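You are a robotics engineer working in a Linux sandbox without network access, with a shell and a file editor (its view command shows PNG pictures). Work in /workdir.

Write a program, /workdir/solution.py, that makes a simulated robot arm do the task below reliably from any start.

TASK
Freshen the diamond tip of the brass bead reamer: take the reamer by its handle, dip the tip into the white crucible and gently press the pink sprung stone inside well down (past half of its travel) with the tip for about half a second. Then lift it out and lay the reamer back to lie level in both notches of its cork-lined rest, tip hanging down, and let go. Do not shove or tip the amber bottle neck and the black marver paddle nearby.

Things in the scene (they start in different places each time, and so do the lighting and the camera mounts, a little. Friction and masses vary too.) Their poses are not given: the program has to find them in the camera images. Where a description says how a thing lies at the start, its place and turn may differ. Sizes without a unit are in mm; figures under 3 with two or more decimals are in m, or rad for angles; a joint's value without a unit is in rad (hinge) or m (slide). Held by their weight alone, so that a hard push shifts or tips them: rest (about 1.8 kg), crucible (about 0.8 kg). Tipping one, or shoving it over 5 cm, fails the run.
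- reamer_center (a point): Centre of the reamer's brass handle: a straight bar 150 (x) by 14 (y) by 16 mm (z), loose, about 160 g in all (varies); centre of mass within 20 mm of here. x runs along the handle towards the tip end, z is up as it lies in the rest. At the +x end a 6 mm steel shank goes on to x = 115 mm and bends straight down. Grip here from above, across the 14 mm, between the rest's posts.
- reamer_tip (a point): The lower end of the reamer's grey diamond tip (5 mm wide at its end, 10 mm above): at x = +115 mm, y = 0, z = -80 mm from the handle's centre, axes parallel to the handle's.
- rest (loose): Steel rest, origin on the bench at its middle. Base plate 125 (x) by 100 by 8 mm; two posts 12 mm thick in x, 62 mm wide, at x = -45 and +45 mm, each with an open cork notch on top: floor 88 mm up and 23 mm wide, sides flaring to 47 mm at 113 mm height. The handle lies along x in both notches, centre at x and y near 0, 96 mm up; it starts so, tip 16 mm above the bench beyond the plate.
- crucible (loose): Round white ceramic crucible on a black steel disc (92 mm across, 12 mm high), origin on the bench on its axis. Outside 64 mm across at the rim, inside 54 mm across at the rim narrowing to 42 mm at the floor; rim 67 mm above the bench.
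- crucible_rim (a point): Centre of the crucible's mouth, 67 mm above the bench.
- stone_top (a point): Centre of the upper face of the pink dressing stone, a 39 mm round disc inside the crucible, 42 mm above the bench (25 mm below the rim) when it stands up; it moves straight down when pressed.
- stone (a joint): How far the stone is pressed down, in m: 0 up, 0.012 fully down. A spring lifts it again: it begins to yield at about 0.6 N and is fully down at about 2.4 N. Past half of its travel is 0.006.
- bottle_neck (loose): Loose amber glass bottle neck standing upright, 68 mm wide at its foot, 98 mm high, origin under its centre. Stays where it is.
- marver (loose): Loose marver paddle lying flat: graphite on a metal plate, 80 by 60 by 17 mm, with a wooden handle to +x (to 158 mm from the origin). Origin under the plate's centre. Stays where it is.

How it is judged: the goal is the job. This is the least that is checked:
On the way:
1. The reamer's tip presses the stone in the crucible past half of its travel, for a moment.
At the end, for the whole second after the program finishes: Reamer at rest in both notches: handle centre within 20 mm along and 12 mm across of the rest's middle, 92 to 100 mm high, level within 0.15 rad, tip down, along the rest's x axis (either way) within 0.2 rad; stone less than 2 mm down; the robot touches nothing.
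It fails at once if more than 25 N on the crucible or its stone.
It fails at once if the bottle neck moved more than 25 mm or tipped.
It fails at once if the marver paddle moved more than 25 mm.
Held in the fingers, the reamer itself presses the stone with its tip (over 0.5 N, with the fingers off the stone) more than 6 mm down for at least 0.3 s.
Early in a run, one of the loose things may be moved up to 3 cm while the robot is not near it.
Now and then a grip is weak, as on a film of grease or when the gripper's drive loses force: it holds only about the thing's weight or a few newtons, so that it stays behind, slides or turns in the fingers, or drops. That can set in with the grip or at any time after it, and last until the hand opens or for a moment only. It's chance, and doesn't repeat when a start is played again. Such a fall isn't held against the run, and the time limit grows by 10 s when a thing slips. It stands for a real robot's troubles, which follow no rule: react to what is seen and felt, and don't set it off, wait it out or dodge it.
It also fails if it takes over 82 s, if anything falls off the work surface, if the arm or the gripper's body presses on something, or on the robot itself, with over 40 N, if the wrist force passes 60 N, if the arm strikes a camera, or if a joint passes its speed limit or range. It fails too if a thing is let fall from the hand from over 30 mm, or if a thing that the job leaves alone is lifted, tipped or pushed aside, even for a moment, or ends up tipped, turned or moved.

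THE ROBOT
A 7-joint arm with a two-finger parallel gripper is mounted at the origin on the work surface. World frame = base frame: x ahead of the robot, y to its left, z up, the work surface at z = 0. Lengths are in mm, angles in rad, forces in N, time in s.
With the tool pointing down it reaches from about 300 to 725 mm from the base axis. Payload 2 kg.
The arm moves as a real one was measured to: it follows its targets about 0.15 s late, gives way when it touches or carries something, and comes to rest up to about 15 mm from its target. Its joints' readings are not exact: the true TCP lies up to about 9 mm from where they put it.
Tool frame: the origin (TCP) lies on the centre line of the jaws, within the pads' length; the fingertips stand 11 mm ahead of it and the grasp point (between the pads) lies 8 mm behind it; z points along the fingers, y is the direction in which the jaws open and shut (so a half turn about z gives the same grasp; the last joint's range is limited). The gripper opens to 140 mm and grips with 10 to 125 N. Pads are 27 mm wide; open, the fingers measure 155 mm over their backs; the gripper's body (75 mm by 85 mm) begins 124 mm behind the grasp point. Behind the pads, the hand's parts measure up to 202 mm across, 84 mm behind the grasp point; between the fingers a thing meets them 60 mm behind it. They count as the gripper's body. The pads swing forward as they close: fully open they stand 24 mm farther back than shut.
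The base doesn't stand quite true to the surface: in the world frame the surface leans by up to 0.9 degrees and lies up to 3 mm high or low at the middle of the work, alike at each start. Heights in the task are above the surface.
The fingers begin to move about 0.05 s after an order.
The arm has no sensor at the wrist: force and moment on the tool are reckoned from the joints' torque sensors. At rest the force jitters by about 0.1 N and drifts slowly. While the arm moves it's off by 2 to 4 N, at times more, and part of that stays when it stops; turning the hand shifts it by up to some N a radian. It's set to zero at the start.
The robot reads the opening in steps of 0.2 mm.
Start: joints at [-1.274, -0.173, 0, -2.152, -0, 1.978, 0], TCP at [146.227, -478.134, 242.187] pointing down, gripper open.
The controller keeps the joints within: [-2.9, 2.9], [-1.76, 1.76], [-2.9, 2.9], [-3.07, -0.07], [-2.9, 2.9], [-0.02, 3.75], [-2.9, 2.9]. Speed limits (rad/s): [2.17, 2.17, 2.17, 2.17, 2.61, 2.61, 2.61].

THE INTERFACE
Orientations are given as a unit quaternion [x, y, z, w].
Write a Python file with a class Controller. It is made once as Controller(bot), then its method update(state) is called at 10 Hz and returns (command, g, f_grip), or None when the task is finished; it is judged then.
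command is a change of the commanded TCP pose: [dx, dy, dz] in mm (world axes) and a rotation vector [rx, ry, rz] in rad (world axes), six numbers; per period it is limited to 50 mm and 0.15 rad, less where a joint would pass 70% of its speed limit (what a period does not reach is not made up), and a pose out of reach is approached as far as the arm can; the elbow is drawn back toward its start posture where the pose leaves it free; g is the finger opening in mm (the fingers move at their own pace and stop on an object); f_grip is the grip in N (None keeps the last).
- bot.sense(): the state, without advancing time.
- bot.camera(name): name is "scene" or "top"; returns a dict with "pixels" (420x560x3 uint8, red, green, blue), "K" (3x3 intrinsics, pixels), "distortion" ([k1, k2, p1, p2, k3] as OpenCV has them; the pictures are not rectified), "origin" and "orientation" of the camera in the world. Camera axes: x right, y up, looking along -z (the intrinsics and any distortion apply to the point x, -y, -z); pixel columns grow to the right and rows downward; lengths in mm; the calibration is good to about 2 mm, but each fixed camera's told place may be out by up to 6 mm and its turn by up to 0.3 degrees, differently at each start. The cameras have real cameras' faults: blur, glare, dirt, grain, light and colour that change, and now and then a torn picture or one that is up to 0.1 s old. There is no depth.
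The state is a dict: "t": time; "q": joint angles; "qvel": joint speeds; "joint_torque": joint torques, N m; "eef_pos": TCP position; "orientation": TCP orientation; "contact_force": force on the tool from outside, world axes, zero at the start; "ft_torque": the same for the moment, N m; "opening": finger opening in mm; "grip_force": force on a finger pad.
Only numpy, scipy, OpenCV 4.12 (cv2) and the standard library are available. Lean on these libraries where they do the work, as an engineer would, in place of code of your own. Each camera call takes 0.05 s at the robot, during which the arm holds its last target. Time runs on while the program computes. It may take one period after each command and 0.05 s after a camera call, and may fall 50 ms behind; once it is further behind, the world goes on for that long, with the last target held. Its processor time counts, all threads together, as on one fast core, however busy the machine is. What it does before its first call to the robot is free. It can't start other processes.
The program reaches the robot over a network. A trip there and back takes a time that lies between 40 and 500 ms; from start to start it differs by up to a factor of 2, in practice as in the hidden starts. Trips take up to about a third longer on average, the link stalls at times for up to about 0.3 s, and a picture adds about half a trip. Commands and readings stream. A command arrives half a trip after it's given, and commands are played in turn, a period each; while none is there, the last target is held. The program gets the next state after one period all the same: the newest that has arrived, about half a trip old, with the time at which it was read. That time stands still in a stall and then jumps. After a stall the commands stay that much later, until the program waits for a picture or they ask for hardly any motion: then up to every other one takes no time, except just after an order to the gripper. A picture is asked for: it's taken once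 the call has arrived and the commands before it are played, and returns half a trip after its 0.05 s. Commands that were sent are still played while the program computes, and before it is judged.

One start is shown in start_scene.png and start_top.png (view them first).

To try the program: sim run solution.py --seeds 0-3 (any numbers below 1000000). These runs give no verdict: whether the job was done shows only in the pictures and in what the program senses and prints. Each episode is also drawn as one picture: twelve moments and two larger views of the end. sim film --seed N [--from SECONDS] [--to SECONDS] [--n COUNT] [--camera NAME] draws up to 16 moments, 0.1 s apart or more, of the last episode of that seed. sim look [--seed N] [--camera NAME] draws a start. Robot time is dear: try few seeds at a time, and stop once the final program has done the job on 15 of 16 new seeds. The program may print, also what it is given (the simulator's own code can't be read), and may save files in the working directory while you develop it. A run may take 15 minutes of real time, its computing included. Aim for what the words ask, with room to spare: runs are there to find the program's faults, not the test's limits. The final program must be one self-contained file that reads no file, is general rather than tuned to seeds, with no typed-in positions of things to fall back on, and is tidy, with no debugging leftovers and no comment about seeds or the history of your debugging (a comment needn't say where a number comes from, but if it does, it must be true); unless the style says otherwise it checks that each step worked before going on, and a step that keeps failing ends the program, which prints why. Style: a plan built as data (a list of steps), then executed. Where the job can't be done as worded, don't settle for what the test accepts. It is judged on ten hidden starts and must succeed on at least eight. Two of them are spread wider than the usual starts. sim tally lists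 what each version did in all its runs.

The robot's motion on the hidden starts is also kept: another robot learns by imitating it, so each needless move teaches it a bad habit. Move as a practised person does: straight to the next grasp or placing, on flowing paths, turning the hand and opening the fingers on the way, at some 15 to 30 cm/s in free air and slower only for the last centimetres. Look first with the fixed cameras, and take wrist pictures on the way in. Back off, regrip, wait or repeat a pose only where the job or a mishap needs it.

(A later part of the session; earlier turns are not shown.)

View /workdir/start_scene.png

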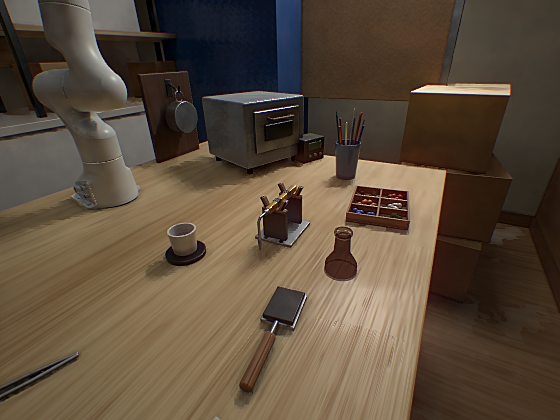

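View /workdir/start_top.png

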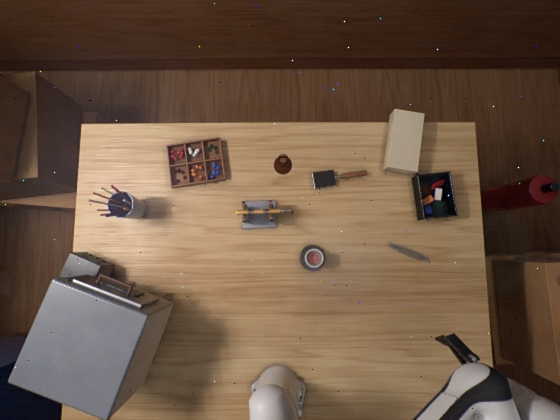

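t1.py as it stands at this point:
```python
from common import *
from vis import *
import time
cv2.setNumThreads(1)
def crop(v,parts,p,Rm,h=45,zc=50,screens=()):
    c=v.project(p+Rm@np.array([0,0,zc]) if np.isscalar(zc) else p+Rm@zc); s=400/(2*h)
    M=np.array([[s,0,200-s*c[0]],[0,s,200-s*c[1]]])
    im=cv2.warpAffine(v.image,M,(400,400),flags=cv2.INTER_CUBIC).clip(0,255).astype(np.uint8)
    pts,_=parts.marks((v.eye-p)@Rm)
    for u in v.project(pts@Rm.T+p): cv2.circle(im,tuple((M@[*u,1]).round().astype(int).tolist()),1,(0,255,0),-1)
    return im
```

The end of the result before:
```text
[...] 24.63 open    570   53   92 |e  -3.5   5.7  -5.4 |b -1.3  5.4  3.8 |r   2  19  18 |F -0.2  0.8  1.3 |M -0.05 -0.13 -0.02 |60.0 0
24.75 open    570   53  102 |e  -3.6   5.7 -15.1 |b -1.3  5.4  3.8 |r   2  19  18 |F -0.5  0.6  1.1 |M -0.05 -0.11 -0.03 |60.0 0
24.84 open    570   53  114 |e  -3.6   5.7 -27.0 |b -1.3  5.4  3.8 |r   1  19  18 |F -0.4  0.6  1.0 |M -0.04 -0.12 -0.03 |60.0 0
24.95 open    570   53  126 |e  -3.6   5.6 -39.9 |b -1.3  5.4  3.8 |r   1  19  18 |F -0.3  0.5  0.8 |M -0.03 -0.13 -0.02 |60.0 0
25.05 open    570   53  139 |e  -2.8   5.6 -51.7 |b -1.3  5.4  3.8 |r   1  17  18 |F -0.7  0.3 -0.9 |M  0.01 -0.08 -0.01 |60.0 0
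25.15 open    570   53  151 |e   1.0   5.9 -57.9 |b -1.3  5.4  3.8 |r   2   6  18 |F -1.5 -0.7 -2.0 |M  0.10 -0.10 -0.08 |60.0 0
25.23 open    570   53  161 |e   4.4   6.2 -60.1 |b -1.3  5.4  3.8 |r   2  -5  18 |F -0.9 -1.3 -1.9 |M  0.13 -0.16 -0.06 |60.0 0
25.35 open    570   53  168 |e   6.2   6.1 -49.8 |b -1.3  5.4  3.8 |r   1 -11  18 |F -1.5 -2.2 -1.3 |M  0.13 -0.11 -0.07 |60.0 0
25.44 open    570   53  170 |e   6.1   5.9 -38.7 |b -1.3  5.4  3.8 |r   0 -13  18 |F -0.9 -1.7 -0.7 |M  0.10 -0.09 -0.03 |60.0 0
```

View /workdir/pics/film_16_11.png

```bash
cd /workdir; cat > t4.py <<'E'
from t1 import *
L=[]
for f in sorted(glob.glob('logs/exp*')):
    log,shots=pickle.load(open(f,'rb'))
    for i in (2,3,5,7,8,9):
        tag,n,sh,st=shots[i]; v=View(sh); c=v.project(st['eef_pos']); h=80;s=400/2/h
        M=np.array([[s,0,200-s*c[0]],[0,s,180-s*c[1]]])
        im=cv2.warpAffine(v.image,M,(400,400),flags=cv2.INTER_CUBIC).clip(0,255).astype(np.uint8)
        cv2.circle(im,(200,180),2,(0,255,0),-1); L.append(im)
save('t',grid(L,4))
E
python3 t4.py
```

View /workdir/pics/t.png

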